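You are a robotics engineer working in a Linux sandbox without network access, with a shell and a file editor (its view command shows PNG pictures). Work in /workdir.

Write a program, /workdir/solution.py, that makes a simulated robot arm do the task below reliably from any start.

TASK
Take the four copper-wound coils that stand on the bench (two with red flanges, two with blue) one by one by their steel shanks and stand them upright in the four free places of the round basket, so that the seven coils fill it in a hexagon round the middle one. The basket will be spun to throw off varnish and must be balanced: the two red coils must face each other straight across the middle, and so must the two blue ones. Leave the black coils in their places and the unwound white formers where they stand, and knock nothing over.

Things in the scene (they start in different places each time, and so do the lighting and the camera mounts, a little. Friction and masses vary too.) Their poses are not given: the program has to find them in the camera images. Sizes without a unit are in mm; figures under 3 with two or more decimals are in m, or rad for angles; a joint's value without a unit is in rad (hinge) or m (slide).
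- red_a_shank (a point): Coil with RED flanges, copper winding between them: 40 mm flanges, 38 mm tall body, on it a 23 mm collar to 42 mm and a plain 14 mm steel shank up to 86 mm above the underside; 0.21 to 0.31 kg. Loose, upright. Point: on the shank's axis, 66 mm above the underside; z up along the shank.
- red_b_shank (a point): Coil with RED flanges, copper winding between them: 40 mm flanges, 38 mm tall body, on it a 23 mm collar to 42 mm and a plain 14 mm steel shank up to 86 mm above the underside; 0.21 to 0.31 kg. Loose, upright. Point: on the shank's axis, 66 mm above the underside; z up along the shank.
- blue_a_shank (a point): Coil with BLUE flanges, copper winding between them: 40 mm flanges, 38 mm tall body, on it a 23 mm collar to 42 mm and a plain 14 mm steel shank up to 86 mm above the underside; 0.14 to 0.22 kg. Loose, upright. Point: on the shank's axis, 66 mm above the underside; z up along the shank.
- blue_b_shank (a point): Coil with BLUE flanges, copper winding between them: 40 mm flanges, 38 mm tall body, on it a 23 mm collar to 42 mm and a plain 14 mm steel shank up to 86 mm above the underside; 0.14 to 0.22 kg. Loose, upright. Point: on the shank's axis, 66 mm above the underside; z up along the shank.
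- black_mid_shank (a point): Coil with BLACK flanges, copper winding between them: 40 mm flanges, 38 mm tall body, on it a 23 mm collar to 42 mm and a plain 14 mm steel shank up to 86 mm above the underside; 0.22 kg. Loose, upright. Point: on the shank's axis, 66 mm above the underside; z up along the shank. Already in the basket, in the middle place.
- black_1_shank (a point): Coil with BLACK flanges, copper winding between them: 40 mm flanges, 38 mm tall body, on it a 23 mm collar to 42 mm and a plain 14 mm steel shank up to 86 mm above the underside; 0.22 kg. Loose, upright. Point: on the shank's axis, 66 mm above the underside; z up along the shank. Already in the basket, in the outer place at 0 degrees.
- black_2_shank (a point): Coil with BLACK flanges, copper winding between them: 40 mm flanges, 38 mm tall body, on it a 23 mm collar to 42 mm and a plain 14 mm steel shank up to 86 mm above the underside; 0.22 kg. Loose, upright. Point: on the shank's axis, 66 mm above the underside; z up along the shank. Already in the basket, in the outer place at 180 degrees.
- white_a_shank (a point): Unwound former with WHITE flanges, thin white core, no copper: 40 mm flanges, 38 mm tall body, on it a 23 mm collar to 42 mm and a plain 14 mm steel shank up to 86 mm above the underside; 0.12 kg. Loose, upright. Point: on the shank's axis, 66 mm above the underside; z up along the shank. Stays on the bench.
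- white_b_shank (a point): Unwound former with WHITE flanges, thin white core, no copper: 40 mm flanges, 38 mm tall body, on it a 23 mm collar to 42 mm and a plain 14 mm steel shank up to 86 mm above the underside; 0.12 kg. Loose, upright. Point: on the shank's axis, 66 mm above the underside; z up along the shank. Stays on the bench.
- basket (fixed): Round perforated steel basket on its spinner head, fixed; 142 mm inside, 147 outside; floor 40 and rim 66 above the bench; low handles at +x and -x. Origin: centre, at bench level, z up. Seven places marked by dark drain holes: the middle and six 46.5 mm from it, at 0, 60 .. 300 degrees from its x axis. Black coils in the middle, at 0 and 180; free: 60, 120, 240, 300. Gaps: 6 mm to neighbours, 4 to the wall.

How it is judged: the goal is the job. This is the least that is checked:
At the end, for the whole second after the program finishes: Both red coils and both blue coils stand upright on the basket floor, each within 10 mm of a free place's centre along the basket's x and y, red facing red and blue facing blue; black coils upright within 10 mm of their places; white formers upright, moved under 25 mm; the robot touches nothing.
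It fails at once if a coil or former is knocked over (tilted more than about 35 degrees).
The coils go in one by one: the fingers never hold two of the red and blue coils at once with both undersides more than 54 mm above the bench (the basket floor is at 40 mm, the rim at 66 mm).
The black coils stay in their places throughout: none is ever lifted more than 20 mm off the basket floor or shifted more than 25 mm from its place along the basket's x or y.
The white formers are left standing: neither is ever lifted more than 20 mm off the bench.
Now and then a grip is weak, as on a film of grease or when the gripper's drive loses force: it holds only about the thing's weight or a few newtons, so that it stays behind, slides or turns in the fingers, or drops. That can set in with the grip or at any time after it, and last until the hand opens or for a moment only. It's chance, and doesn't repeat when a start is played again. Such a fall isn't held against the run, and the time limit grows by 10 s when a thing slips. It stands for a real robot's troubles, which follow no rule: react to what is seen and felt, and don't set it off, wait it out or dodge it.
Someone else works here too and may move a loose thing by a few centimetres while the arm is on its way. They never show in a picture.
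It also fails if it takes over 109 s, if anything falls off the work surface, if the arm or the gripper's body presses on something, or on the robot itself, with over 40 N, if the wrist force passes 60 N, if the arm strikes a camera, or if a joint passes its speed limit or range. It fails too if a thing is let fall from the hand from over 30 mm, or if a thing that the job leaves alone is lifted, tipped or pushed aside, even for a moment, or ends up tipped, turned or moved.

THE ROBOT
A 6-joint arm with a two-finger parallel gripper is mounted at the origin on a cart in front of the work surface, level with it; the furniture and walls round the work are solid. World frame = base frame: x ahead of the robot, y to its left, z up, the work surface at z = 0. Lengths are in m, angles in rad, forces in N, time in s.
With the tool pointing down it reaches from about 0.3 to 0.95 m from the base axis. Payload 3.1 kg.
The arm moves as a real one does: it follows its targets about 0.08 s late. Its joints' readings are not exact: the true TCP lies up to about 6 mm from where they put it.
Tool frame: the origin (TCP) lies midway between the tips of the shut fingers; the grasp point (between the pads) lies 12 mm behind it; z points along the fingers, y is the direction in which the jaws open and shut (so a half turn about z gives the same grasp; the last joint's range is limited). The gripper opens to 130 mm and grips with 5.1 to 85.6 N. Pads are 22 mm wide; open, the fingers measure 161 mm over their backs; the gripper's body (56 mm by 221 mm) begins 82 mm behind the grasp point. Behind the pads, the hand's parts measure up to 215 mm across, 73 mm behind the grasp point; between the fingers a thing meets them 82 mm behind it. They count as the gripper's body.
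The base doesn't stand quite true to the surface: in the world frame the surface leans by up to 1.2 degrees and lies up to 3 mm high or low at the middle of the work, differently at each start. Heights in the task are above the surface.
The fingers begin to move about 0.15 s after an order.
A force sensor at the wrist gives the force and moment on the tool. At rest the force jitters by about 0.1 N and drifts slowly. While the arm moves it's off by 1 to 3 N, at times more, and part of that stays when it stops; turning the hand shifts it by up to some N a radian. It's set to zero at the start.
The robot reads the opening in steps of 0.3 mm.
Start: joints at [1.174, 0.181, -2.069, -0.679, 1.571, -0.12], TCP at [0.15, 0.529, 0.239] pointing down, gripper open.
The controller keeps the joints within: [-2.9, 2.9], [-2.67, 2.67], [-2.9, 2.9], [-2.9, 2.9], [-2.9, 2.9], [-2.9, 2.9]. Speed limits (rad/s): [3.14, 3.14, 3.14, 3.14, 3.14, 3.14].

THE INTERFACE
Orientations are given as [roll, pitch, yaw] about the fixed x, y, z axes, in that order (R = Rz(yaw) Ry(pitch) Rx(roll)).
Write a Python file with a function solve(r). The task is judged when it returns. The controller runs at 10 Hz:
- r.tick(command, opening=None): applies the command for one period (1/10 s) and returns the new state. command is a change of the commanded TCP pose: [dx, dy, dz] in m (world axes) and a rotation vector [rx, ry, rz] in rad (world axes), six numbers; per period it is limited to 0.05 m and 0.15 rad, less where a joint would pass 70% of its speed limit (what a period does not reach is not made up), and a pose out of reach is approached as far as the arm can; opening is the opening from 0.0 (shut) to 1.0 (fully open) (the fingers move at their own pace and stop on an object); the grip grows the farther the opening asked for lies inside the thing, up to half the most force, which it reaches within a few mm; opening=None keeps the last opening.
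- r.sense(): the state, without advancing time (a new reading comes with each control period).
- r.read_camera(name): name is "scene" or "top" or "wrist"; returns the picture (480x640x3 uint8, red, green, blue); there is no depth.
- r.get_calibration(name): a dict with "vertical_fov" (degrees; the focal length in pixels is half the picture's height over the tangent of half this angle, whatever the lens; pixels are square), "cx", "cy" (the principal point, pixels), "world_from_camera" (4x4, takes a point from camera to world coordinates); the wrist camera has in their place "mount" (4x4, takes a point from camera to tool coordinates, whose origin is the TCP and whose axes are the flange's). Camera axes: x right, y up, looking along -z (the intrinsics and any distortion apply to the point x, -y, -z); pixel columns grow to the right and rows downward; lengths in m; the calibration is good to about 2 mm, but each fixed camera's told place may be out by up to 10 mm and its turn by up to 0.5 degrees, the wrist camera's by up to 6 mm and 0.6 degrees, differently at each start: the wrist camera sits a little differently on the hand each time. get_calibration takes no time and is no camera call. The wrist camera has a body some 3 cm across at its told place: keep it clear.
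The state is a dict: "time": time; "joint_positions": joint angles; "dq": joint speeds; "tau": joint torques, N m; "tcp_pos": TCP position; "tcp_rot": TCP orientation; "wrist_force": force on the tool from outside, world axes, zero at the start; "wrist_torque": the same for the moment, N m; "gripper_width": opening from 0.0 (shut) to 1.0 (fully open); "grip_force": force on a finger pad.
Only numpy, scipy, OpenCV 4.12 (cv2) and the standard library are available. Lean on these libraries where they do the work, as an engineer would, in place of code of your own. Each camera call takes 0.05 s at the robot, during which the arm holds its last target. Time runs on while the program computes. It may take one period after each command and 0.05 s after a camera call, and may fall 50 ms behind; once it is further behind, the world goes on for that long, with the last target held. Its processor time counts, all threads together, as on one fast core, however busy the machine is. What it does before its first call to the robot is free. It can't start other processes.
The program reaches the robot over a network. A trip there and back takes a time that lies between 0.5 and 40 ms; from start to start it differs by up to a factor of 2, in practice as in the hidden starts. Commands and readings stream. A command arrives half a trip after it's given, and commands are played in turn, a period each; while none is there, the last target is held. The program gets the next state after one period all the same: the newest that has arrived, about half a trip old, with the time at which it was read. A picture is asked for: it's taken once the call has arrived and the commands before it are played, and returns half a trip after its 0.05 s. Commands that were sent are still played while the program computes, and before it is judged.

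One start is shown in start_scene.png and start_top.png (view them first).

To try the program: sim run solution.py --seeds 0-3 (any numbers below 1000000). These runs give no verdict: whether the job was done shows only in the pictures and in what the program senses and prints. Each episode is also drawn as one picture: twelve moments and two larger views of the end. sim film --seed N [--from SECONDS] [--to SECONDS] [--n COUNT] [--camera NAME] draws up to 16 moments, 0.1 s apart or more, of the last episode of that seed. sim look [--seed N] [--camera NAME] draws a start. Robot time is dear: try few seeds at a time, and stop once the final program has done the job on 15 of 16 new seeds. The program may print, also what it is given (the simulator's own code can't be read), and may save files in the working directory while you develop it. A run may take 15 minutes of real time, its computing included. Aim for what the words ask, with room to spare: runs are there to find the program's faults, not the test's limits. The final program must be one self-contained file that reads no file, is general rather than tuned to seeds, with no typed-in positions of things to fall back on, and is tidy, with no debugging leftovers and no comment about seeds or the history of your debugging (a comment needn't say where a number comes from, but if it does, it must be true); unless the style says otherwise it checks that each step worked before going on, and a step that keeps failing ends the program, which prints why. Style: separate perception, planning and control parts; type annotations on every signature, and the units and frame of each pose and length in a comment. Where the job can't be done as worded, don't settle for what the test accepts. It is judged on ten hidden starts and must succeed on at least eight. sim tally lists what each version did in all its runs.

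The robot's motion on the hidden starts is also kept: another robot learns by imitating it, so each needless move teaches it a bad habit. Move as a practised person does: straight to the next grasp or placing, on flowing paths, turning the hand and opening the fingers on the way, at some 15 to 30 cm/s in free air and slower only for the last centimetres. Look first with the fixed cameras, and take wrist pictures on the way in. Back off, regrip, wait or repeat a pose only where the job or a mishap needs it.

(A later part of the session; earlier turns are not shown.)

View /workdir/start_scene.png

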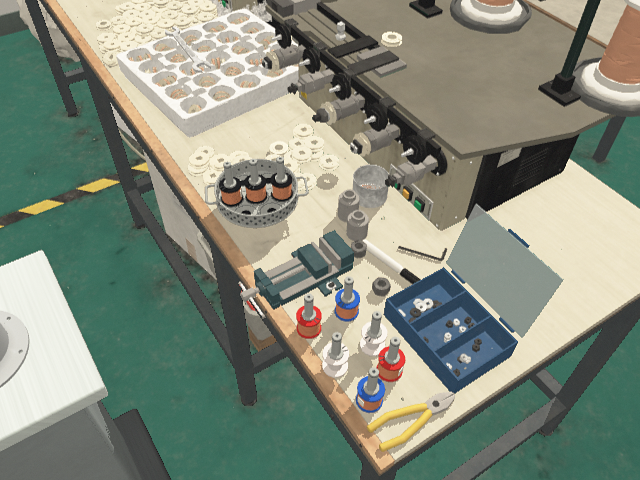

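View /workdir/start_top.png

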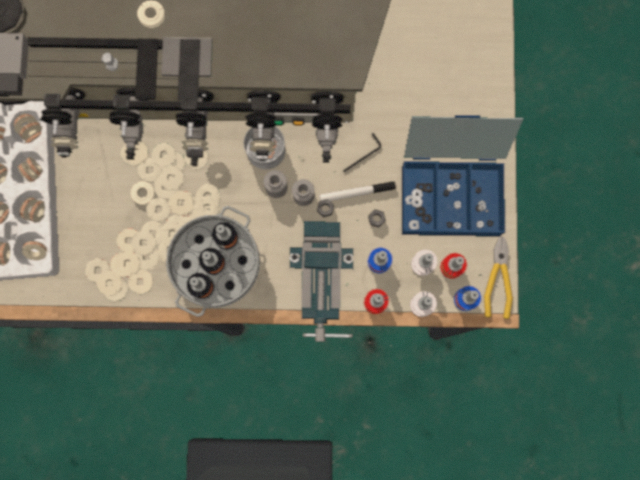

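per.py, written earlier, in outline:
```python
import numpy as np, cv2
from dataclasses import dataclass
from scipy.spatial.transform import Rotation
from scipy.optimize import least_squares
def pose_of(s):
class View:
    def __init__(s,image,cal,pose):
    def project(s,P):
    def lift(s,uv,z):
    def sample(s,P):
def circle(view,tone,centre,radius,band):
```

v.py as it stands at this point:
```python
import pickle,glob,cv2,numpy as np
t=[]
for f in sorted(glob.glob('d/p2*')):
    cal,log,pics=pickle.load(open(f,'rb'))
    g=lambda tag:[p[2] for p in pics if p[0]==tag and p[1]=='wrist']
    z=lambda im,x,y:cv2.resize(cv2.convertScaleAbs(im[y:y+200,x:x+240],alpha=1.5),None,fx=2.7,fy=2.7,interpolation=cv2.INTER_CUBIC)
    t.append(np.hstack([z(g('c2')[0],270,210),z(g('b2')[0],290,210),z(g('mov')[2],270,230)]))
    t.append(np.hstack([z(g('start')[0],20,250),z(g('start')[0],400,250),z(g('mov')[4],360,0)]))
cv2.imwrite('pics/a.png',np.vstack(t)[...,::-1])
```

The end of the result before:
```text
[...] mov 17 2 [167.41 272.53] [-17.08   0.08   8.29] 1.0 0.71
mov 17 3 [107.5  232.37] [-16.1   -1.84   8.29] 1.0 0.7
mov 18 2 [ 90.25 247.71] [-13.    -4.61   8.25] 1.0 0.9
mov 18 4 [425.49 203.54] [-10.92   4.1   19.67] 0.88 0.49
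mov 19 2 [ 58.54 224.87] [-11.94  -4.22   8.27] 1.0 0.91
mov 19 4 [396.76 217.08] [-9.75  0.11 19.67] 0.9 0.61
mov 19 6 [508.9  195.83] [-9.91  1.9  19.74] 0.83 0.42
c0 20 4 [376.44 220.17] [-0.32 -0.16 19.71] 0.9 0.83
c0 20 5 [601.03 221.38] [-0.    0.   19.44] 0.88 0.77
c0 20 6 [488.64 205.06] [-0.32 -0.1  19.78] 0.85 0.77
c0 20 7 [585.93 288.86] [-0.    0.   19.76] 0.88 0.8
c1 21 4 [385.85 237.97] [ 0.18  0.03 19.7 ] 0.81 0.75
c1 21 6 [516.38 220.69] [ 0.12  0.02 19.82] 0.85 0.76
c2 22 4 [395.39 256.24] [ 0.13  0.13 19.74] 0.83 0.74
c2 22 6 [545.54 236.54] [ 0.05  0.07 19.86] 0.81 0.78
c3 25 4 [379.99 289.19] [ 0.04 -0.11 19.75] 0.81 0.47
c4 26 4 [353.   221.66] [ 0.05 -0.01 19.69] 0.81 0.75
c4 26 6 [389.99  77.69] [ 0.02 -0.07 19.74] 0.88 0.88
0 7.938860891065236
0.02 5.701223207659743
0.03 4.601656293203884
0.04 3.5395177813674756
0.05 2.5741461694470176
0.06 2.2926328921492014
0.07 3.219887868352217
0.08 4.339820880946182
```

```bash
cd /workdir; cat > v.py <<'E'
from per import *
import pickle,glob
np.set_printoptions(precision=1,suppress=True,linewidth=200)
t=[]
for f in sorted(glob.glob('d/p2*')):
    cal,log,pics=pickle.load(open(f,'rb')); x=pickle.load(open(f.replace('p2_','m_'),'rb'))
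    D=np.eye(4);D[:3,:3]=Rotation.from_rotvec(x[3:6]*[1,1,0.3]).as_matrix();D[:3,3]=x[:3]
    v=View(pics[2][2],cal['wrist'],D@cal['wrist']['mount'])
    row=[]
    # rectify on the plane x=+11mm, mirrored
    for sg in (-1,1):
        Y,Z=np.meshgrid(np.arange(.055,.115,.0001),np.arange(.012,-.07,-.0001))
        im=np.clip(v.sample(np.dstack([0*Y+.011,sg*Y,Z]))*1.6,0,255).astype(np.uint8)
        for y in range(60,115,10): cv2.line(im,((y-55)*10,0),((y-55)*10,900),(255,255,0),1);cv2.putText(im,str(y),((y-55)*10,12),0,.4,(255,255,0))
        for z in range(10,-70,-10): cv2.line(im,(0,(12-z)*10),(900,(12-z)*10),(255,255,0),1);cv2.putText(im,str(z),(0,(12-z)*10),0,.4,(255,255,0))
        row.append(im)
    t.append(np.hstack(row))
cv2.imwrite('pics/a.png',np.vstack(t)[...,::-1])
E
python3 v.py
```

View /workdir/pics/a.png

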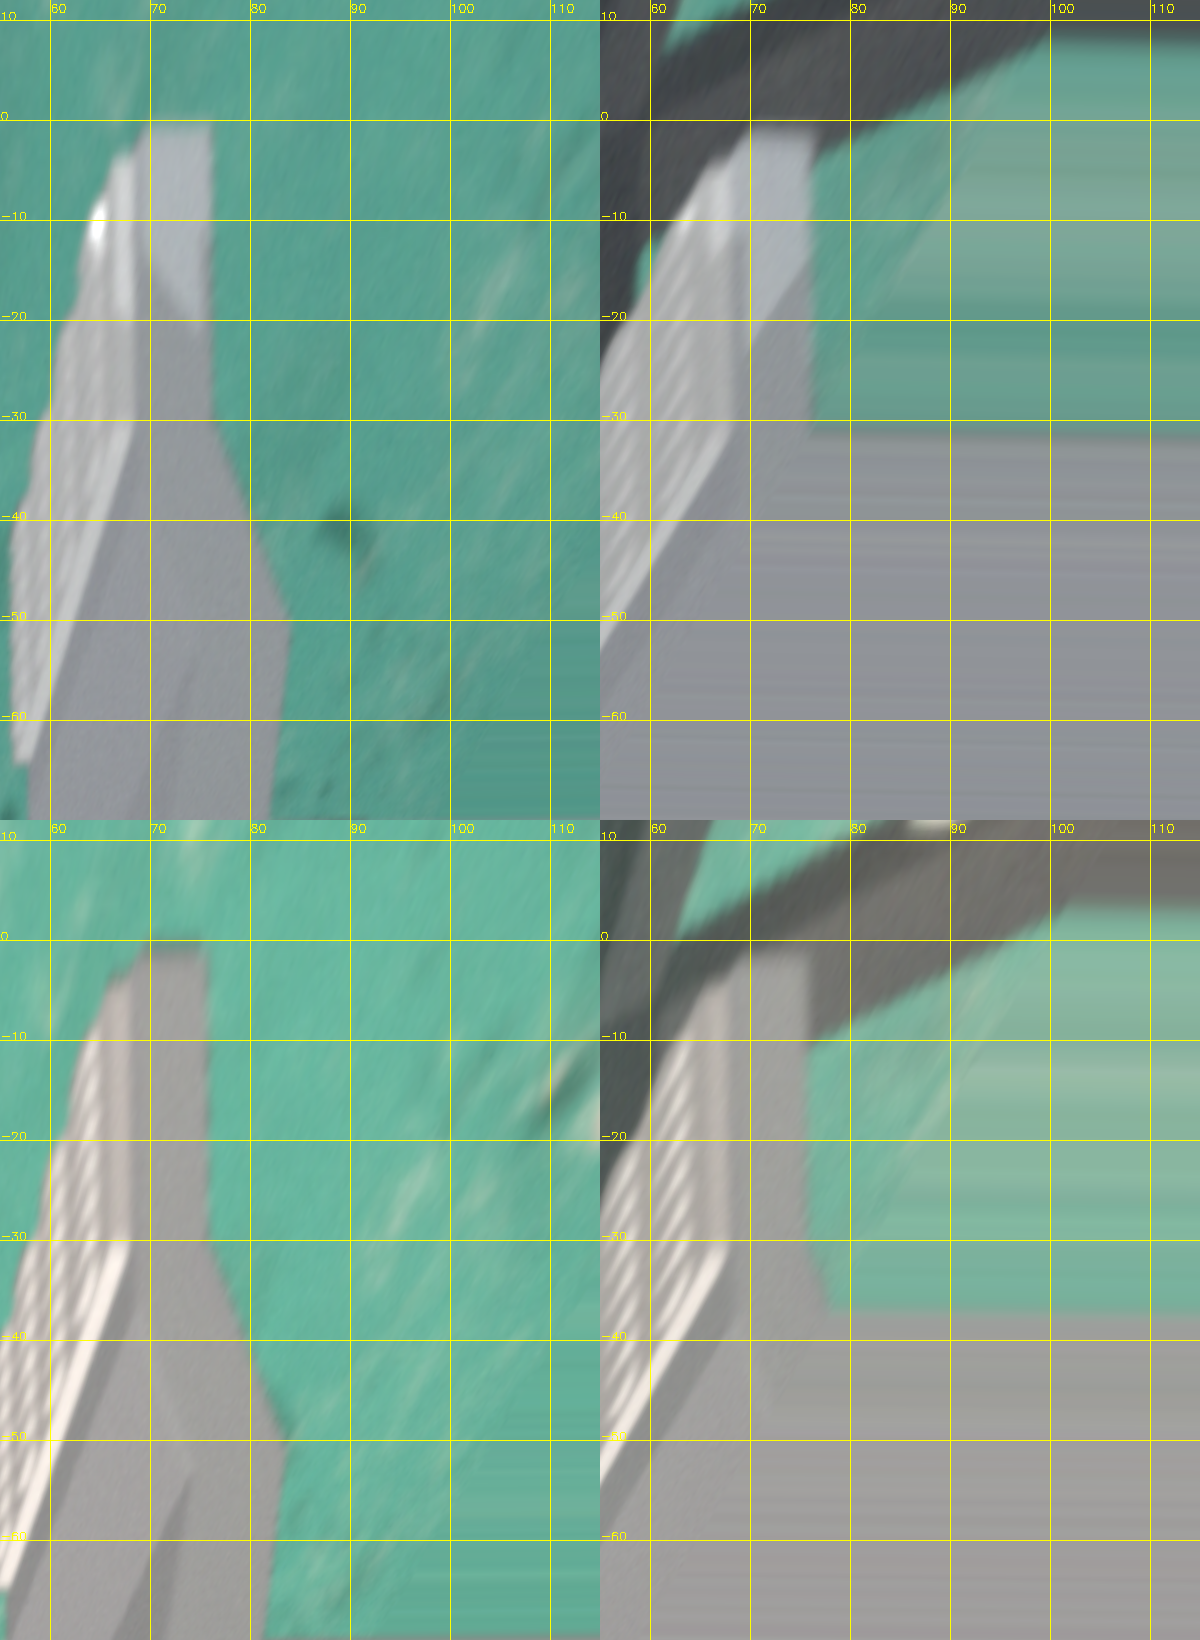

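```bash
cd /workdir; cat > solution.py <<'E'
"""Stand two red and two blue coils in the spinner basket, like colours facing each other.

Lengths are in m, angles in rad, forces in N and times in s. Points are in the world
(base) frame unless a comment names another. A pose is a 4x4 matrix, world from body.
A hand posture is [x, y, z, yaw, pitch]: the TCP in the world frame, the hand's turn
about the vertical and its lean about the jaws' axis (0 points straight down).
"""
from __future__ import annotations

import itertools
from dataclasses import dataclass, replace
from typing import Any, Callable, Sequence

import cv2
import numpy as np
from scipy.optimize import least_squares, minimize
from scipy.spatial.transform import Rotation

Array = np.ndarray
UP = np.array([0.0, 0.0, 1.0])

# Coil (m); heights are above its underside.
FLANGE_RADIUS = 0.0198  # mean radius of the faceted flange, as the cameras see it
FLANGE_TOP = 0.038
SHANK_DIAMETER = 0.014
SHANK_TOP = 0.086
DIMPLE_RADIUS = 0.002  # dark centre hole in the shank's end

# Basket (m, rad); heights are above the bench, angles from the basket's x axis.
FLOOR = 0.040
PITCH_RADIUS = 0.0465
HOLE_RADIUS = 0.0083
FREE_ANGLES = np.radians([60.0, 120.0, 240.0, 300.0])  # place i faces place (i + 2) % 4
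FREE_PLACES = PITCH_RADIUS * np.c_[np.cos(FREE_ANGLES), np.sin(FREE_ANGLES)]  # basket frame
BLACK_PLACES = PITCH_RADIUS * np.array([[0.0, 0.0], [1.0, 0.0], [-1.0, 0.0]])  # basket frame

# Hand (m, tool frame).
STROKE = 0.130
FINGER_SIDE = 0.011  # x of the fingers' face that the wrist camera sees
# Outline of that face: [distance behind the pad's surface, z] at both ends of each edge.
FINGER_EDGES = np.array([[[0.0050, -0.0005], [0.0105, -0.0005]],
                         [[0.0110, -0.0020], [0.0110, -0.0290]],
                         [[0.0115, -0.0310], [0.0185, -0.0490]]])


class Failure(Exception):
    """A step went wrong in a way that trying again will not mend."""


# ======================================================================== perception

# Weights on red, green and blue that make a feature brighter than its surroundings.
TONES = {"red": np.array([1.0, -1.5, 0.5], np.float32),
         "blue": np.array([-1.0, 0.0, 1.0], np.float32),
         "dark": np.full(3, -1 / 3, np.float32)}
COLOURS = ("red", "blue")


def make_pose(rotation: Rotation, origin: Array) -> Array:
    """Pose with the given orientation and origin (m)."""
    pose = np.eye(4)
    pose[:3, :3], pose[:3, 3] = rotation.as_matrix(), origin
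    return pose


def unit_circle(count: int) -> Array:
    """Evenly spread horizontal unit vectors, count x 3."""
    angle = np.linspace(0, 2 * np.pi, count, endpoint=False)
    return np.c_[np.cos(angle), np.sin(angle), np.zeros(count)]


@dataclass(frozen=True)
class View:
    """A picture with the pinhole camera that took it."""
    image: Array  # float32 RGB
    focal: float  # pixels
    principal: Array  # pixels
    pose: Array  # world from camera

    @staticmethod
    def of(image: Array, calibration: dict[str, Any], pose: Array) -> View:
        focal = image.shape[0] / 2 / np.tan(np.radians(calibration["vertical_fov"]) / 2)
        return View(image.astype(np.float32), focal,
                    np.array([calibration["cx"], calibration["cy"]]), np.array(pose))

    @property
    def eye(self) -> Array:
        """The camera's place (m)."""
        return self.pose[:3, 3]

    def project(self, points: Array) -> Array:
        """Pixels of points (m)."""
        local = (points - self.eye) @ self.pose[:3, :3]
        return self.principal + self.focal * local[..., :2] * [-1, 1] / local[..., 2:]

    def on_plane(self, pixel: Array, height: float) -> Array:
        """The point (m) at the given height that a pixel shows."""
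        ray = self.pose[:3, :3] @ np.append((pixel - self.principal) * [1, -1] / self.focal, -1)
        return self.eye + ray * (height - self.eye[2]) / ray[2]

    def sample(self, points: Array) -> Array:
        """Colours at a two-dimensional array of points (m)."""
        return cv2.remap(self.image, self.project(points).astype(np.float32), None,
                         cv2.INTER_LINEAR, borderMode=cv2.BORDER_REPLICATE)

    def plan_view(self, centre: Array, cells: int, step: float) -> Array:
        """The level square round centre, `cells` cells of `step` m each way; rows run along y."""
        offsets = np.array([[-1, -1, 0], [1, -1, 0], [1, 1, 0], [-1, 1, 0]])
        warp = cv2.getPerspectiveTransform(
            np.float32((offsets[:, :2] + 1) * cells),
            np.float32(self.project(centre + offsets * cells * step)))
        return cv2.warpPerspective(self.image, warp, (2 * cells + 1,) * 2,
                                   flags=cv2.INTER_LINEAR | cv2.WARP_INVERSE_MAP,
                                   borderMode=cv2.BORDER_REPLICATE)


@dataclass(frozen=True)
class Circle:
    """A level circle as it appears in the plane where it was looked for."""
    centre: Array  # m
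    radius: float  # m
    support: float  # share of the outline that was seen


@dataclass(frozen=True)
class Coil:
    """A red or blue coil."""
    colour: str
    foot: Array  # centre of the underside, m
    axis: Array  # unit vector up the shank

    @property
    def tilt(self) -> float:
        """Angle from the vertical (rad)."""
        return float(np.arccos(np.clip(self.axis[2], -1, 1)))


def disc_scores(view: View, tone: str, centre: Array, radius: float, reach: float,
                step: float) -> Array:
    """How well (up to 1) a level disc fits at each cell within `reach` of centre (all in m)."""
    half = int(radius / step) + 2
    patch = view.plan_view(centre, round(reach / step) + half, step) @ TONES[tone]
    gradient = np.dstack([cv2.Sobel(patch, -1, 1, 0), cv2.Sobel(patch, -1, 0, 1)])
    gradient /= np.hypot(gradient[..., :1], gradient[..., 1:]) + 25
    x, y = np.meshgrid(*[np.arange(-half, half + 1)] * 2)
    distance = np.hypot(x, y) + 1e-9
    weight = np.exp(-(distance - radius / step) ** 2)
    inward = np.dstack([x, y]) * (-weight / weight.sum() / distance)[..., None]
    return cv2.matchTemplate(gradient, inward.astype(np.float32), cv2.TM_CCORR)


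def peaks(scores: Array, step: float, least: float, most: int) -> Array:
    """Offsets (m, n x 3) from a score map's middle to its best local maxima, best first."""
    rows, cols = np.nonzero((scores >= cv2.dilate(scores, np.ones((7, 7)))) & (scores > least))
    best = np.argsort(-scores[rows, cols])[:most]
    middle = scores.shape[0] // 2
    return step * np.c_[cols[best] - middle, rows[best] - middle, np.zeros(len(best))]


def fit_circle(view: View, tone: str, centre: Array, radius: float, band: float) -> Circle:
    """Fit a circle to the edges within `band` of the expected one (all in m)."""
    spokes = unit_circle(48)
    step = 0.5 * np.linalg.norm(centre - view.eye) / view.focal
    radii = radius + np.arange(-band, band + step, step)
    for _ in range(2):
        profile = view.sample(centre + spokes[:, None] * radii[:, None]) @ TONES[tone]
        fall = -cv2.GaussianBlur(np.gradient(profile, axis=1), (7, 1), 1.0)
        index = fall[:, 1:-1].argmax(axis=1) + 1
        before, peak, after = (fall[np.arange(len(spokes)), index + k] for k in (-1, 0, 1))
        seen = peak >= np.maximum(np.maximum(before, after),
                                  max(0.7, 0.2 * np.percentile(peak, 75)))
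        if seen.sum() < 10:
            return Circle(centre, radius, 0.0)
        vertex = 0.5 * (before - after) / np.minimum(before - 2 * peak + after, -1e-6)
        edges = (radii[index] + step * vertex)[seen]
        model = np.c_[spokes[seen, :2], np.ones(seen.sum())]
        fit = np.array([0.0, 0.0, np.median(edges)])
        for scale in (4, 2, 1, 1, 1):
            weight = 1 / (1 + ((model @ fit - edges) / (scale * step)) ** 2)
            fit = np.linalg.lstsq(model * weight[:, None], edges * weight, rcond=None)[0]
        centre = centre + [fit[0], fit[1], 0.0]
    return Circle(centre, fit[2], np.sum(np.abs(model @ fit - edges) < 1.5 * step) / len(spokes))


def find_dark_disc(view: View, centre: Array, radius: float, reach: float) -> Array | None:
    """Centre of a drain hole or shank dimple of the given radius within `reach` (all in m)."""
    step = min(radius / 5, 0.001)
    for offset in peaks(disc_scores(view, "dark", centre, radius, reach, step), step, 0.3, 2):
        circle = fit_circle(view, "dark", centre + offset, radius, min(0.6 * radius, 0.002))
        if circle.support > 0.7 and abs(circle.radius - radius) < 0.0006:
            return circle.centre
    return None


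def colour_mask(rgb: Array, colour: str) -> Array:
    """Which samples have the flanges' strong red or blue, in light or shade."""
    main = rgb[..., 0 if colour == "red" else 2]
    other = rgb[..., 2 if colour == "red" else 0]
    return (main > 30) & (rgb[..., 1] < (0.45 if colour == "red" else 0.55) * main) \
        & (other < 0.5 * main)


def find_flanges(view: View, colour: str, centre: Array, reach: float) -> list[Circle]:
    """Upper flanges of one colour near the level of `centre` and within `reach` of it (m)."""
    step = 0.002
    scores = disc_scores(view, colour, centre, FLANGE_RADIUS, reach, step)
    found: list[Circle] = []
    for point in centre + peaks(scores, step, 0.22, 10):
        face = colour_mask(view.sample(point + 0.016 * unit_circle(36)[None]), colour)
        hub = colour_mask(view.sample(point + 0.007 * unit_circle(12)[None]), colour)
        if face.mean() < 0.4 or hub.mean() > 0.2:
            continue
        circle = fit_circle(view, colour, point, FLANGE_RADIUS, 0.004)
        if circle.support > 0.35 and all(
                np.linalg.norm(circle.centre - other.centre) > 0.03 for other in found):
            found.append(circle)
    return found


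def measure_coil(view: View, colour: str, flange: Circle, reach: float) -> Coil | None:
    """A coil's pose from a close view: range from the flange's size, axis from the dimple.

    The dimple is looked for within `reach` (m) of where it lies on an upright coil.
    """
    length = SHANK_TOP - FLANGE_TOP
    centre = view.eye + (flange.centre - view.eye) * FLANGE_RADIUS / flange.radius
    dimple = find_dark_disc(view, centre + length * UP, DIMPLE_RADIUS, reach)
    if dimple is None:
        return None
    ray = (dimple - view.eye) / np.linalg.norm(dimple - view.eye)
    axis = UP
    for _ in range(2):
        across = view.eye + ray * (ray @ (centre - view.eye)) - centre
        axis = (across - ray * np.sqrt(max(length ** 2 - across @ across, 0.0))) / length
        frame = make_pose(Rotation.align_vectors(axis, UP)[0], centre)
        local = replace(view, pose=np.linalg.inv(frame) @ view.pose)
        circle = fit_circle(local, colour, np.zeros(3), FLANGE_RADIUS, 0.002)
        centre = frame[:3] @ np.append(
            local.eye + (circle.centre - local.eye) * FLANGE_RADIUS / circle.radius, 1)
    return Coil(colour, centre - FLANGE_TOP * axis, axis)


def survey_coils(view: View, bench: float) -> list[Coil]:
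    """Rough places of the coils standing on the bench (height in m), from a distant view."""
    middle = view.on_plane(view.principal, bench + FLANGE_TOP)
    reach = np.linalg.norm(view.on_plane(view.principal * [0, 1], middle[2]) - middle)
    return [Coil(colour, flange.centre - FLANGE_TOP * UP, UP)
            for colour in COLOURS for flange in find_flanges(view, colour, middle, reach)]


def standing_coils(view: View, colour: str, foot: Array, reach: float) -> list[Coil]:
    """Upright coils of one colour within `reach` of `foot` (m), nearest first, from close by."""
    coils = [measure_coil(view, colour, flange, 0.005)
             for flange in find_flanges(view, colour, foot + FLANGE_TOP * UP, reach)]
    return sorted((coil for coil in coils if coil is not None),
                  key=lambda coil: np.linalg.norm(coil.foot - foot))


def held_coil(view: View, colour: str, tcp: Array) -> Coil | None:
    """The coil hanging from the TCP (m), even if it has slid or turned in the fingers."""
    flanges = [flange for drop in (0.018, 0.036)
               for flange in find_flanges(view, colour, tcp - drop * UP, 0.020)]
    for flange in sorted(flanges, key=lambda circle: -circle.support):
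        coil = measure_coil(view, colour, flange, 0.014)
        if coil is not None and coil.foot[2] > tcp[2] - SHANK_TOP - 0.005:
            return coil
    return None


def calibrate_mount(view: View, opening: float) -> Array:
    """The wrist camera's true pose on the hand, from the outline of the fingers.

    `view` is posed in the tool frame with the told mount; `opening` is in m.
    """
    along = np.linspace(0, 1, 16)[:, None, None]
    behind, depth = np.moveaxis(FINGER_EDGES[:, 0] * (1 - along) + FINGER_EDGES[:, 1] * along, 2, 0)
    outline = np.concatenate([np.dstack([np.full_like(depth, FINGER_SIDE),
                                         side * (opening / 2 + behind), depth])
                              for side in (-1, 1)], axis=1)
    pixels = view.project(outline)
    tangent = pixels[-1] - pixels[0]
    normal = tangent[:, ::-1] * [1, -1] / np.linalg.norm(tangent, axis=1, keepdims=True)
    normal = np.broadcast_to(normal, pixels.shape).reshape(-1, 2)
    points = outline.reshape(-1, 3)
    smooth = cv2.GaussianBlur(view.image, (0, 0), 1.2)

    def contrast(shifts: Array) -> Array:
        """Mean colour step across the outline for each shift of the camera (m, n x 3)."""
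        at = view.project(points - shifts[:, None])
        inner, outer = (cv2.remap(smooth, np.float32(at + side * 1.5 * normal), None,
                                  cv2.INTER_LINEAR) for side in (-1, 1))
        return np.sqrt(np.linalg.norm(inner - outer, axis=2)).mean(axis=1)

    grid = np.array(list(itertools.product(np.arange(-8, 8.1, 1), np.arange(-8, 8.1, 1),
                                           np.arange(-8, 8.1, 2)))) / 1000
    start = grid[contrast(grid).argmax()]
    shift = minimize(lambda x: -contrast(x[None])[0], start, method="Nelder-Mead",
                     options={"initial_simplex": start + 0.001 * np.eye(4, 3), "xatol": 5e-5}).x
    return make_pose(Rotation.identity(), shift) @ view.pose


class Basket:
    """Running estimate of the basket's pose and of where its black coils stand."""

    def __init__(self, floor_centre: Array, yaw: float) -> None:
        # Floor centre (m, world), yaw (rad), then each black shank's top (m, basket xy).
        self.state = np.r_[floor_centre, yaw, BLACK_PLACES.ravel()]
        self.covariance = np.diag(np.r_[[0.008] * 3, 0.03, [0.002] * 6] ** 2)

    @staticmethod
    def find(view: View) -> Basket:
        """Find the pattern of four drain holes round three black coils in a distant view."""
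        middle = view.on_plane(view.principal, FLOOR)
        reach = np.linalg.norm(view.on_plane(view.principal * [0, 1], FLOOR) - middle)
        holes = middle + peaks(disc_scores(view, "dark", middle, HOLE_RADIUS, reach, 0.002),
                               0.002, 0.35, 60)
        best, least = None, 0.005
        for a, b in itertools.combinations(holes, 2):
            if abs(np.linalg.norm(a - b) - 2 * PITCH_RADIUS) > 0.005:
                continue
            for angle in FREE_ANGLES[:2]:
                basket = Basket((a + b) / 2, np.arctan2(*(a - b)[1::-1]) - angle)
                marks = basket.marks(basket.state)
                misfit = np.linalg.norm(marks[:4, None] - holes, axis=2).min(axis=1).max()
                flanges = marks[4:, None] - (SHANK_TOP - FLANGE_TOP) * UP + 0.016 * unit_circle(24)
                floor = marks[:4, None] + 0.014 * unit_circle(24)
                if misfit < least and np.median(view.sample(flanges)) < np.median(view.sample(floor)):
                    best, least = basket, misfit
        if best is None:
            raise Failure("the basket is not to be seen")
        return best

    @staticmethod
    def marks(state: Array) -> Array:
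        """The four drain holes, then the three black coils' dimples (m), for a given state."""
        local = np.r_[np.c_[FREE_PLACES, np.zeros(4)],
                      np.c_[state[4:].reshape(3, 2), np.full(3, SHANK_TOP)]]
        return state[:3] + Rotation.from_euler("z", state[3]).apply(local)

    @property
    def centre(self) -> Array:
        """Middle of the floor (m)."""
        return self.state[:3]

    @property
    def places(self) -> Array:
        """Centres of the four free places on the floor (m, 4 x 3)."""
        return self.marks(self.state)[:4]

    def shift(self, offset: Array) -> None:
        """Move the estimate by an offset (m)."""
        self.state[:3] += offset

    def update(self, view: View, filled: Sequence[int]) -> bool:
        """Correct the estimate from a wrist view; False if too little of the basket shows."""
        marks = self.marks(self.state)
        radii = [HOLE_RADIUS] * 4 + [DIMPLE_RADIUS] * 3
        wanted = [i for i in range(len(marks)) if i not in filled]
        step = 0.0008
        scores = sum(cv2.dilate(disc_scores(view, "dark", marks[i], radii[i], 0.012, step),
                                np.ones((5, 5))).clip(0) ** 2 for i in wanted)
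        offset = peaks(cv2.GaussianBlur(scores, (0, 0), 1.5), step, -1.0, 1)[0]
        found = {i: find_dark_disc(view, marks[i] + offset, radii[i], 0.004) for i in wanted}
        seen = [i for i in wanted if found[i] is not None]
        if len(seen) < 2:
            return False
        pixels = view.project(np.array([found[i] for i in seen]))
        # The arm's own reading is off by a little more or less at each picture.
        drift = np.diag(np.r_[[0.0012] * 3, 0.002, np.zeros(6)] ** 2)
        root = np.linalg.cholesky(self.covariance + drift)

        def residuals(x: Array) -> Array:
            predicted = view.project(self.marks(self.state + root @ x)[seen])
            return np.r_[(predicted - pixels).ravel() / 0.4, x]

        fit = least_squares(residuals, np.zeros(len(self.state)), method="lm")
        if np.abs(fit.fun).max() > 5:
            return False
        self.state = self.state + root @ fit.x
        self.covariance = root @ np.linalg.inv(fit.jac.T @ fit.jac) @ root.T
        return True


# ========================================================================== planning

PERIOD = 0.1  # s
CRUISE = 0.28  # m/s
LOOK_SPEED = 0.06  # m/s, while a wrist picture is taken
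ACCELERATION = 0.7  # m/s^2

OPEN = 0.034  # m between the pads: room round a shank, yet clear of the neighbours
GRIP_HEIGHT = 0.055  # m, TCP above a coil's underside
LOOK_HEIGHT = 0.125  # m, TCP above a coil's underside when aiming at it
ENTRY_HEIGHT = 0.070  # m, held coil's underside above the basket floor when aiming
TRAVEL_HEIGHT = 0.165  # m, empty hand above the bench: clears the shanks in the basket
CARRY_HEIGHT = 0.220  # m, loaded hand above the bench: clears them even if the coil slides


def choose_coil(coils: Sequence[Coil], basket: Basket) -> Coil:
    """The coil nearest the basket, so that none is carried over one still to be fetched."""
    return min(coils, key=lambda coil: np.linalg.norm(coil.foot - basket.centre))


def choose_place(coil: Coil, basket: Basket, filled: dict[int, str]) -> int:
    """The place facing the coil's twin, or else the farthest one of an unused pair."""
    for place, colour in filled.items():
        if colour == coil.colour:
            return (place + 2) % 4
    unused = [i for i in range(4) if i not in filled and (i + 2) % 4 not in filled]
    return max(unused, key=lambda i: np.linalg.norm(basket.places[i] - coil.foot))


def bezier(*points: Array) -> Array:
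    """Points along the Bezier curve with the given control points (m)."""
    t = np.linspace(0, 1, 40)[:, None, None]
    curve = np.broadcast_to(np.array(points), (len(t), len(points), 3))
    while curve.shape[1] > 1:
        curve = curve[:, :-1] * (1 - t) + curve[:, 1:] * t
    return curve[:, 0]


def arch(start: Array, end: Array, height: float, clear: float) -> Array:
    """Path (m) straight up to the level `clear`, over at `height` and down onto `end`."""
    lift = np.append(start[:2], max(start[2], clear))
    first, last = np.append(start[:2], height), np.append(end[:2], height)
    span = np.linalg.norm(last - first)
    bend = (last - first) * min(0.5, 0.09 / max(span, 1e-6))
    return np.r_[start[None], bezier(lift, first, first + bend), bezier(last - bend, last, end)]


def swoop(start: Array, end: Array, lined_up: float) -> Array:
    """Path (m) downward that is straight above `end` from the level `lined_up` on."""
    over = np.append(end[:2], np.clip(lined_up, end[2], max(start[2], end[2])))
    sag = 0.35 * (over[2] - start[2]) * UP
    return np.r_[bezier(start, start + sag, over - sag, over), end[None]]


def schedule(path: Array, start_speed: float, end_speed: float, top_speed: float) -> Array:
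    """One point (m) per period along a path, within the speed (m/s) and acceleration limits."""
    length = np.r_[0, np.cumsum(np.linalg.norm(np.diff(path, axis=0), axis=1))]
    if length[-1] < 1e-4:
        return path[-1:]
    s = np.linspace(0, length[-1], max(int(length[-1] / 0.003), 8))
    points = np.column_stack([np.interp(s, length, axis) for axis in path.T])
    curvature = np.linalg.norm(np.gradient(np.gradient(points, s, axis=0), s, axis=0), axis=1)
    limit = np.minimum(top_speed ** 2, 1.5 * ACCELERATION / (curvature + 1e-6))
    limit[0], limit[-1] = start_speed ** 2, end_speed ** 2
    speed = np.sqrt((limit + 2 * ACCELERATION * np.abs(s[:, None] - s)).min(axis=1))
    time = np.r_[0, np.cumsum(2 * np.diff(s) / (speed[1:] + speed[:-1]))]
    ticks = np.linspace(0, time[-1], max(round(time[-1] / PERIOD), 1) + 1)[1:]
    return np.column_stack([np.interp(ticks, time, axis) for axis in points.T])


# =========================================================================== control

PICTURE_AGE = 0.05  # s by which a picture is older than the state that comes with it


def hand_rotation(posture: Array) -> Rotation:
    """Orientation of the tool for a posture."""
    return Rotation.from_euler("xyz", [np.pi, posture[4], posture[3]])


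class Arm:
    """Streams paths to the robot and takes pictures that know where they were taken."""

    def __init__(self, robot: Any) -> None:
        self.robot = robot
        self.state: dict[str, Any] = robot.sense()
        self.posture = np.r_[self.state["tcp_pos"], self.state["tcp_rot"][2], 0.0]
        self.trim = np.zeros(3)  # m, added to the target to cancel the servo's standing error
        self.sent = self.posture[:3].copy()  # m, the last position commanded
        self.speed = 0.0  # m/s
        self.lens: dict[str, Any] = robot.get_calibration("wrist")
        self.mount = np.array(self.lens["mount"])  # tool from camera

    @property
    def target(self) -> Array:
        """Where the TCP is meant to be (m)."""
        return self.posture[:3].copy()

    @property
    def opening(self) -> float:
        """Distance between the pads (m)."""
        return self.state["gripper_width"] * STROKE

    @property
    def lift_force(self) -> float:
        """Upward force on the hand (N)."""
        return float(self.state["wrist_force"][2])

    def step(self, posture: Array, opening: float | None = None) -> None:
        """Command a posture, and an opening (m), for one period."""
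        move = posture[:3] - self.posture[:3]
        turn = (hand_rotation(posture) * hand_rotation(self.posture).inv()).as_rotvec()
        command = posture[:3] + self.trim
        self.state = self.robot.tick(np.r_[command - self.sent, turn].tolist(),
                                     None if opening is None else opening / STROKE)
        # The arm runs about one period behind; only an axis that is nearly still shows its error.
        error = self.posture[:3] - self.state["tcp_pos"]
        still = np.abs(move) < [0.002, 0.002, 0.0]
        self.trim = np.clip(self.trim + 0.35 * error * still, -0.006, 0.006)
        self.posture, self.sent, self.speed = posture, command, np.linalg.norm(move) / PERIOD

    def follow(self, path: Array, end_speed: float = 0.0, top_speed: float = CRUISE,
               angles: Sequence[float] | None = None, opening: float | None = None,
               stop: Callable[[], bool] = lambda: False) -> bool:
        """Run along a path (m), turning to `angles` (yaw, pitch); False if `stop` ended it."""
        points = schedule(path, min(self.speed, top_speed), end_speed, top_speed)
        start = self.posture[3:]
        turn = np.zeros(2) if angles is None else np.array(angles) - start
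        extra = int(np.abs(turn).max() / 0.09) + 1 - len(points)
        points = np.r_[points, np.repeat(points[-1:], max(extra, 0), axis=0)]
        for share, point in zip(np.linspace(0, 1, len(points) + 1)[1:], points):
            self.step(np.r_[point, start + turn * share ** 2 * (3 - 2 * share)], opening)
            if stop():
                return False
        return True

    def halt(self) -> None:
        """Take the target back to the height the hand has got to."""
        self.step(np.r_[self.posture[:2], self.state["tcp_pos"][2] - self.standing_error,
                        self.posture[3:]])

    def set_fingers(self, opening: float, done: Callable[[], bool]) -> None:
        """Order an opening (m) and hold still until `done`, for at most a second."""
        for _ in range(10):
            self.step(self.posture, opening)
            if done():
                return

    def fixed_view(self, name: str) -> View:
        """A picture from a fixed camera."""
        calibration = self.robot.get_calibration(name)
        return View.of(self.robot.read_camera(name), calibration, calibration["world_from_camera"])

    def wrist_view(self) -> tuple[View, Array]:
        """A wrist picture and the tool's pose when it was taken."""
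        before = self.robot.sense()
        image = self.robot.read_camera("wrist")
        after = self.state = self.robot.sense()
        back = min(PICTURE_AGE / max(after["time"] - before["time"], 1e-3), 1.0)
        first, second = (Rotation.from_euler("xyz", s["tcp_rot"]) for s in (before, after))
        tool = make_pose(Rotation.from_rotvec(back * (first * second.inv()).as_rotvec()) * second,
                         (1 - back) * np.array(after["tcp_pos"]) + back * np.array(before["tcp_pos"]))
        return View.of(image, self.lens, tool @ self.mount), tool
E
cat > t1.py <<'E'
from solution import *
import pickle,glob,time
np.set_printoptions(precision=1,suppress=True,linewidth=200)
def pose_of(s): return make_pose(Rotation.from_euler('xyz',s['tcp_rot']),s['tcp_pos'])
for f in sorted(glob.glob('d/probe*')):
    o=pickle.load(open(f,'rb'));c,im=o['wrist'];t=time.time()
    M=calibrate_mount(View.of(im,c,c['mount']),.13);t1=time.time();print('mount',(M-c['mount'])[:3,3]*1e3,t1-t)
    c,im=o['top'];v=View.of(im,c,c['world_from_camera']);b=Basket.find(v);t2=time.time();cs=survey_coils(v,0);print(b.state[:3]*1e3,np.degrees(b.state[3]),t2-t1,time.time()-t2,[(c.colour,c.foot*1e3) for c in cs])
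for f in sorted(glob.glob('d/p2*')):
    cal,log,pics=pickle.load(open(f,'rb'));c=cal['wrist']; x=pickle.load(open(f.replace('p2_','m_'),'rb'))
    M=calibrate_mount(View.of(pics[2][2],c,c['mount']),.13);print('mount',(M-c['mount'])[:3,3]*1e3,x[:3]*1e3)
    v=View.of(pics[1][2],cal['top'],cal['top']['world_from_camera']);b=Basket.find(v);cs=survey_coils(v,0);off=None
    for tag,n,im,a,s,_ in pics:
        if n=='wrist' and tag[0]=='c':
            v=View.of(im,c,pose_of(s)@M);t=time.time()
            r=[k for col in COLOURS for k in standing_coils(v,col,np.append(s['tcp_pos'][:2],0),.12)]
            print(tag,round(time.time()-t,3),[(k.colour,k.foot*1e3,np.degrees(k.axis[:2])) for k in r])
            if off is None: off=r[0].foot-min(cs,key=lambda q:np.linalg.norm(q.foot-r[0].foot)).foot
    b.shift(off)
    for tag,n,im,a,s,_ in pics:
        if n=='wrist' and tag[0]=='b':
            v=View.of(im,c,pose_of(s)@M);t=time.time();ok=b.update(v,[]);print(tag,ok,b.state[:3]*1e3,np.degrees(b.state[3]).round(1),b.state[4:]*1e3,round(time.time()-t,3))
E
python3 t1.py
```

```text
mount [ 6.  -1.4 -0.6] 0.07786726951599121
[529.7   8.9  40. ] -210.0 0.0815732479095459 0.11920833587646484 [('red', array([ 468.4, -366. ,    0. ])), ('red', array([ 538.7, -374.4,    0. ])), ('blue', array([ 469.1, -306. ,    0. ])), ('blue', array([ 531., -246.,    0.]))]
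mount [4.  3.  0.3] 0.052181243896484375
[526.7  57.3  40. ] -148.7811247648687 0.06731534004211426 0.10318207740783691 [('red', array([ 516.6, -213.7,    0. ])), ('red', array([ 514.7, -363.5,    0. ])), ('blue', array([ 467.8, -359.1,    0. ])), ('blue', array([ 526.5, -288.1,    0. ]))]
mount [ 1.5 -0.9  1.2] 0.050395965576171875
[510.7  -5.6  40. ] -174.60520415501296 0.0654151439666748 0.10164499282836914 [('red', array([ 472.3, -384. ,    0. ])), ('red', array([ 526.6, -380.5,    0. ]))]
mount [ 4.8 -2.9  1.3] 0.036493539810180664
[546.8   5.1  40. ] -213.43494882292205 0.04473257064819336 0.08378481864929199 [('red', array([ 471.2, -381.4,    0. ])), ('red', array([ 528.1, -303.6,    0. ])), ('blue', array([ 476.5, -237.1,    0. ])), ('blue', array([ 534.8, -369.7,    0. ]))]
mount [ 4.8 -2.9  1.3] [ 5.1 -2.2 -0. ]
c0 0.029 [('red', array([ 524.5, -305.6,   -0.2]), array([-1. , -1.1])), ('blue', array([ 533.1, -370.5,    3.3]), array([-0.8, -1.6])), ('blue', array([ 473.3, -240.6,    4.7]), array([-1. , -0.5]))]
c1 0.037 [('red', array([ 524.9, -305.8,    1.7]), array([-1.1, -1.1])), ('blue', array([ 533.2, -370.4,    3.4]), array([-0.9, -1.8])), ('blue', array([ 473.7, -241.2,    5.9]), array([-0.9, -0.4]))]
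c2 0.03 [('red', array([ 525.3, -305.7,    2.8]), array([-1.2, -1.2])), ('blue', array([ 533.7, -370. ,    4.6]), array([-1. , -1.9]))]
c3 0.023 [('red', array([ 522.7, -306.4,    2.6]), array([ 0.2, -1.2])), ('blue', array([ 531.3, -369. ,    6.8]), array([-0.4, -1.8])), ('blue', array([ 470.8, -241.2,    3.4]), array([-0.4, -0.7]))]
c4 0.036 [('red', array([ 526. , -307.5,    2.3]), array([-1.1, -0.1])), ('red', array([ 471.4, -385.6,    3. ]), array([-1.5, -0.9])), ('blue', array([ 533.4, -373.2,    1.1]), array([-0.9, -0.7])), ('blue', array([ 475.1, -244.5,    7.2]), array([-0.8,  0.1]))]
b0 True [544.2   4.5  46.4] -212.8 [ -1.7   0.2  44.8   3.1 -46.5   0. ] 0.026
b1 True [543.5   3.5  47.2] -212.7 [ -1.7   0.4  44.9   3.2 -47.4   0.2] 0.028
b2 True [543.4   2.4  47.3] -212.7 [ -1.6   0.3  45.    3.1 -47.4   0.2] 0.03
b3 True [542.3   1.4  46.3] -212.6 [ -1.6   0.3  45.    3.  -47.5   0.1] 0.03
b4 True [544.6   1.3  48.1] -212.6 [ -1.4   0.3  45.1   2.9 -47.2   0.1] 0.031
mount [4.  3.  0.3] [3.8 3.6 0. ]
c0 0.018 [('red', array([ 525.2, -230.7,    0.6]), array([ 0.5, -0.1]))]
c1 0.015 [('red', array([ 525.4, -230.5,    0.6]), array([ 0.4, -0.1]))]
c2 0.017 [('red', array([ 525.6, -230.5,    1.4]), array([ 0.4, -0. ]))]
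c3 0.02 [('red', array([ 524.8, -230.8,    1.9]), array([ 0.8, -0.2]))]
c4 0.017 [('red', array([ 526. , -230.8,    0.7]), array([0.5, 0.4]))]
b0 True [538.2  44.6  43.3] -148.5 [ -0.5   0.7  46.1  -0.2 -46.5   0. ] 0.028
b1 True [537.4  43.1  43.9] -148.6 [ -0.5   0.7  46.1  -0.3 -47.7   2. ] 0.027
b2 True [537.4  42.7  43.8] -148.6 [ -0.5   0.8  46.1  -0.3 -47.7   2. ] 0.026
b3 True [536.6  42.9  43.5] -148.5 [ -0.6   0.7  46.1  -0.4 -47.7   1.9] 0.027
b4 True [537.8  42.2  43.3] -148.6 [ -0.5   0.7  46.2  -0.4 -47.7   1.9] 0.027
```

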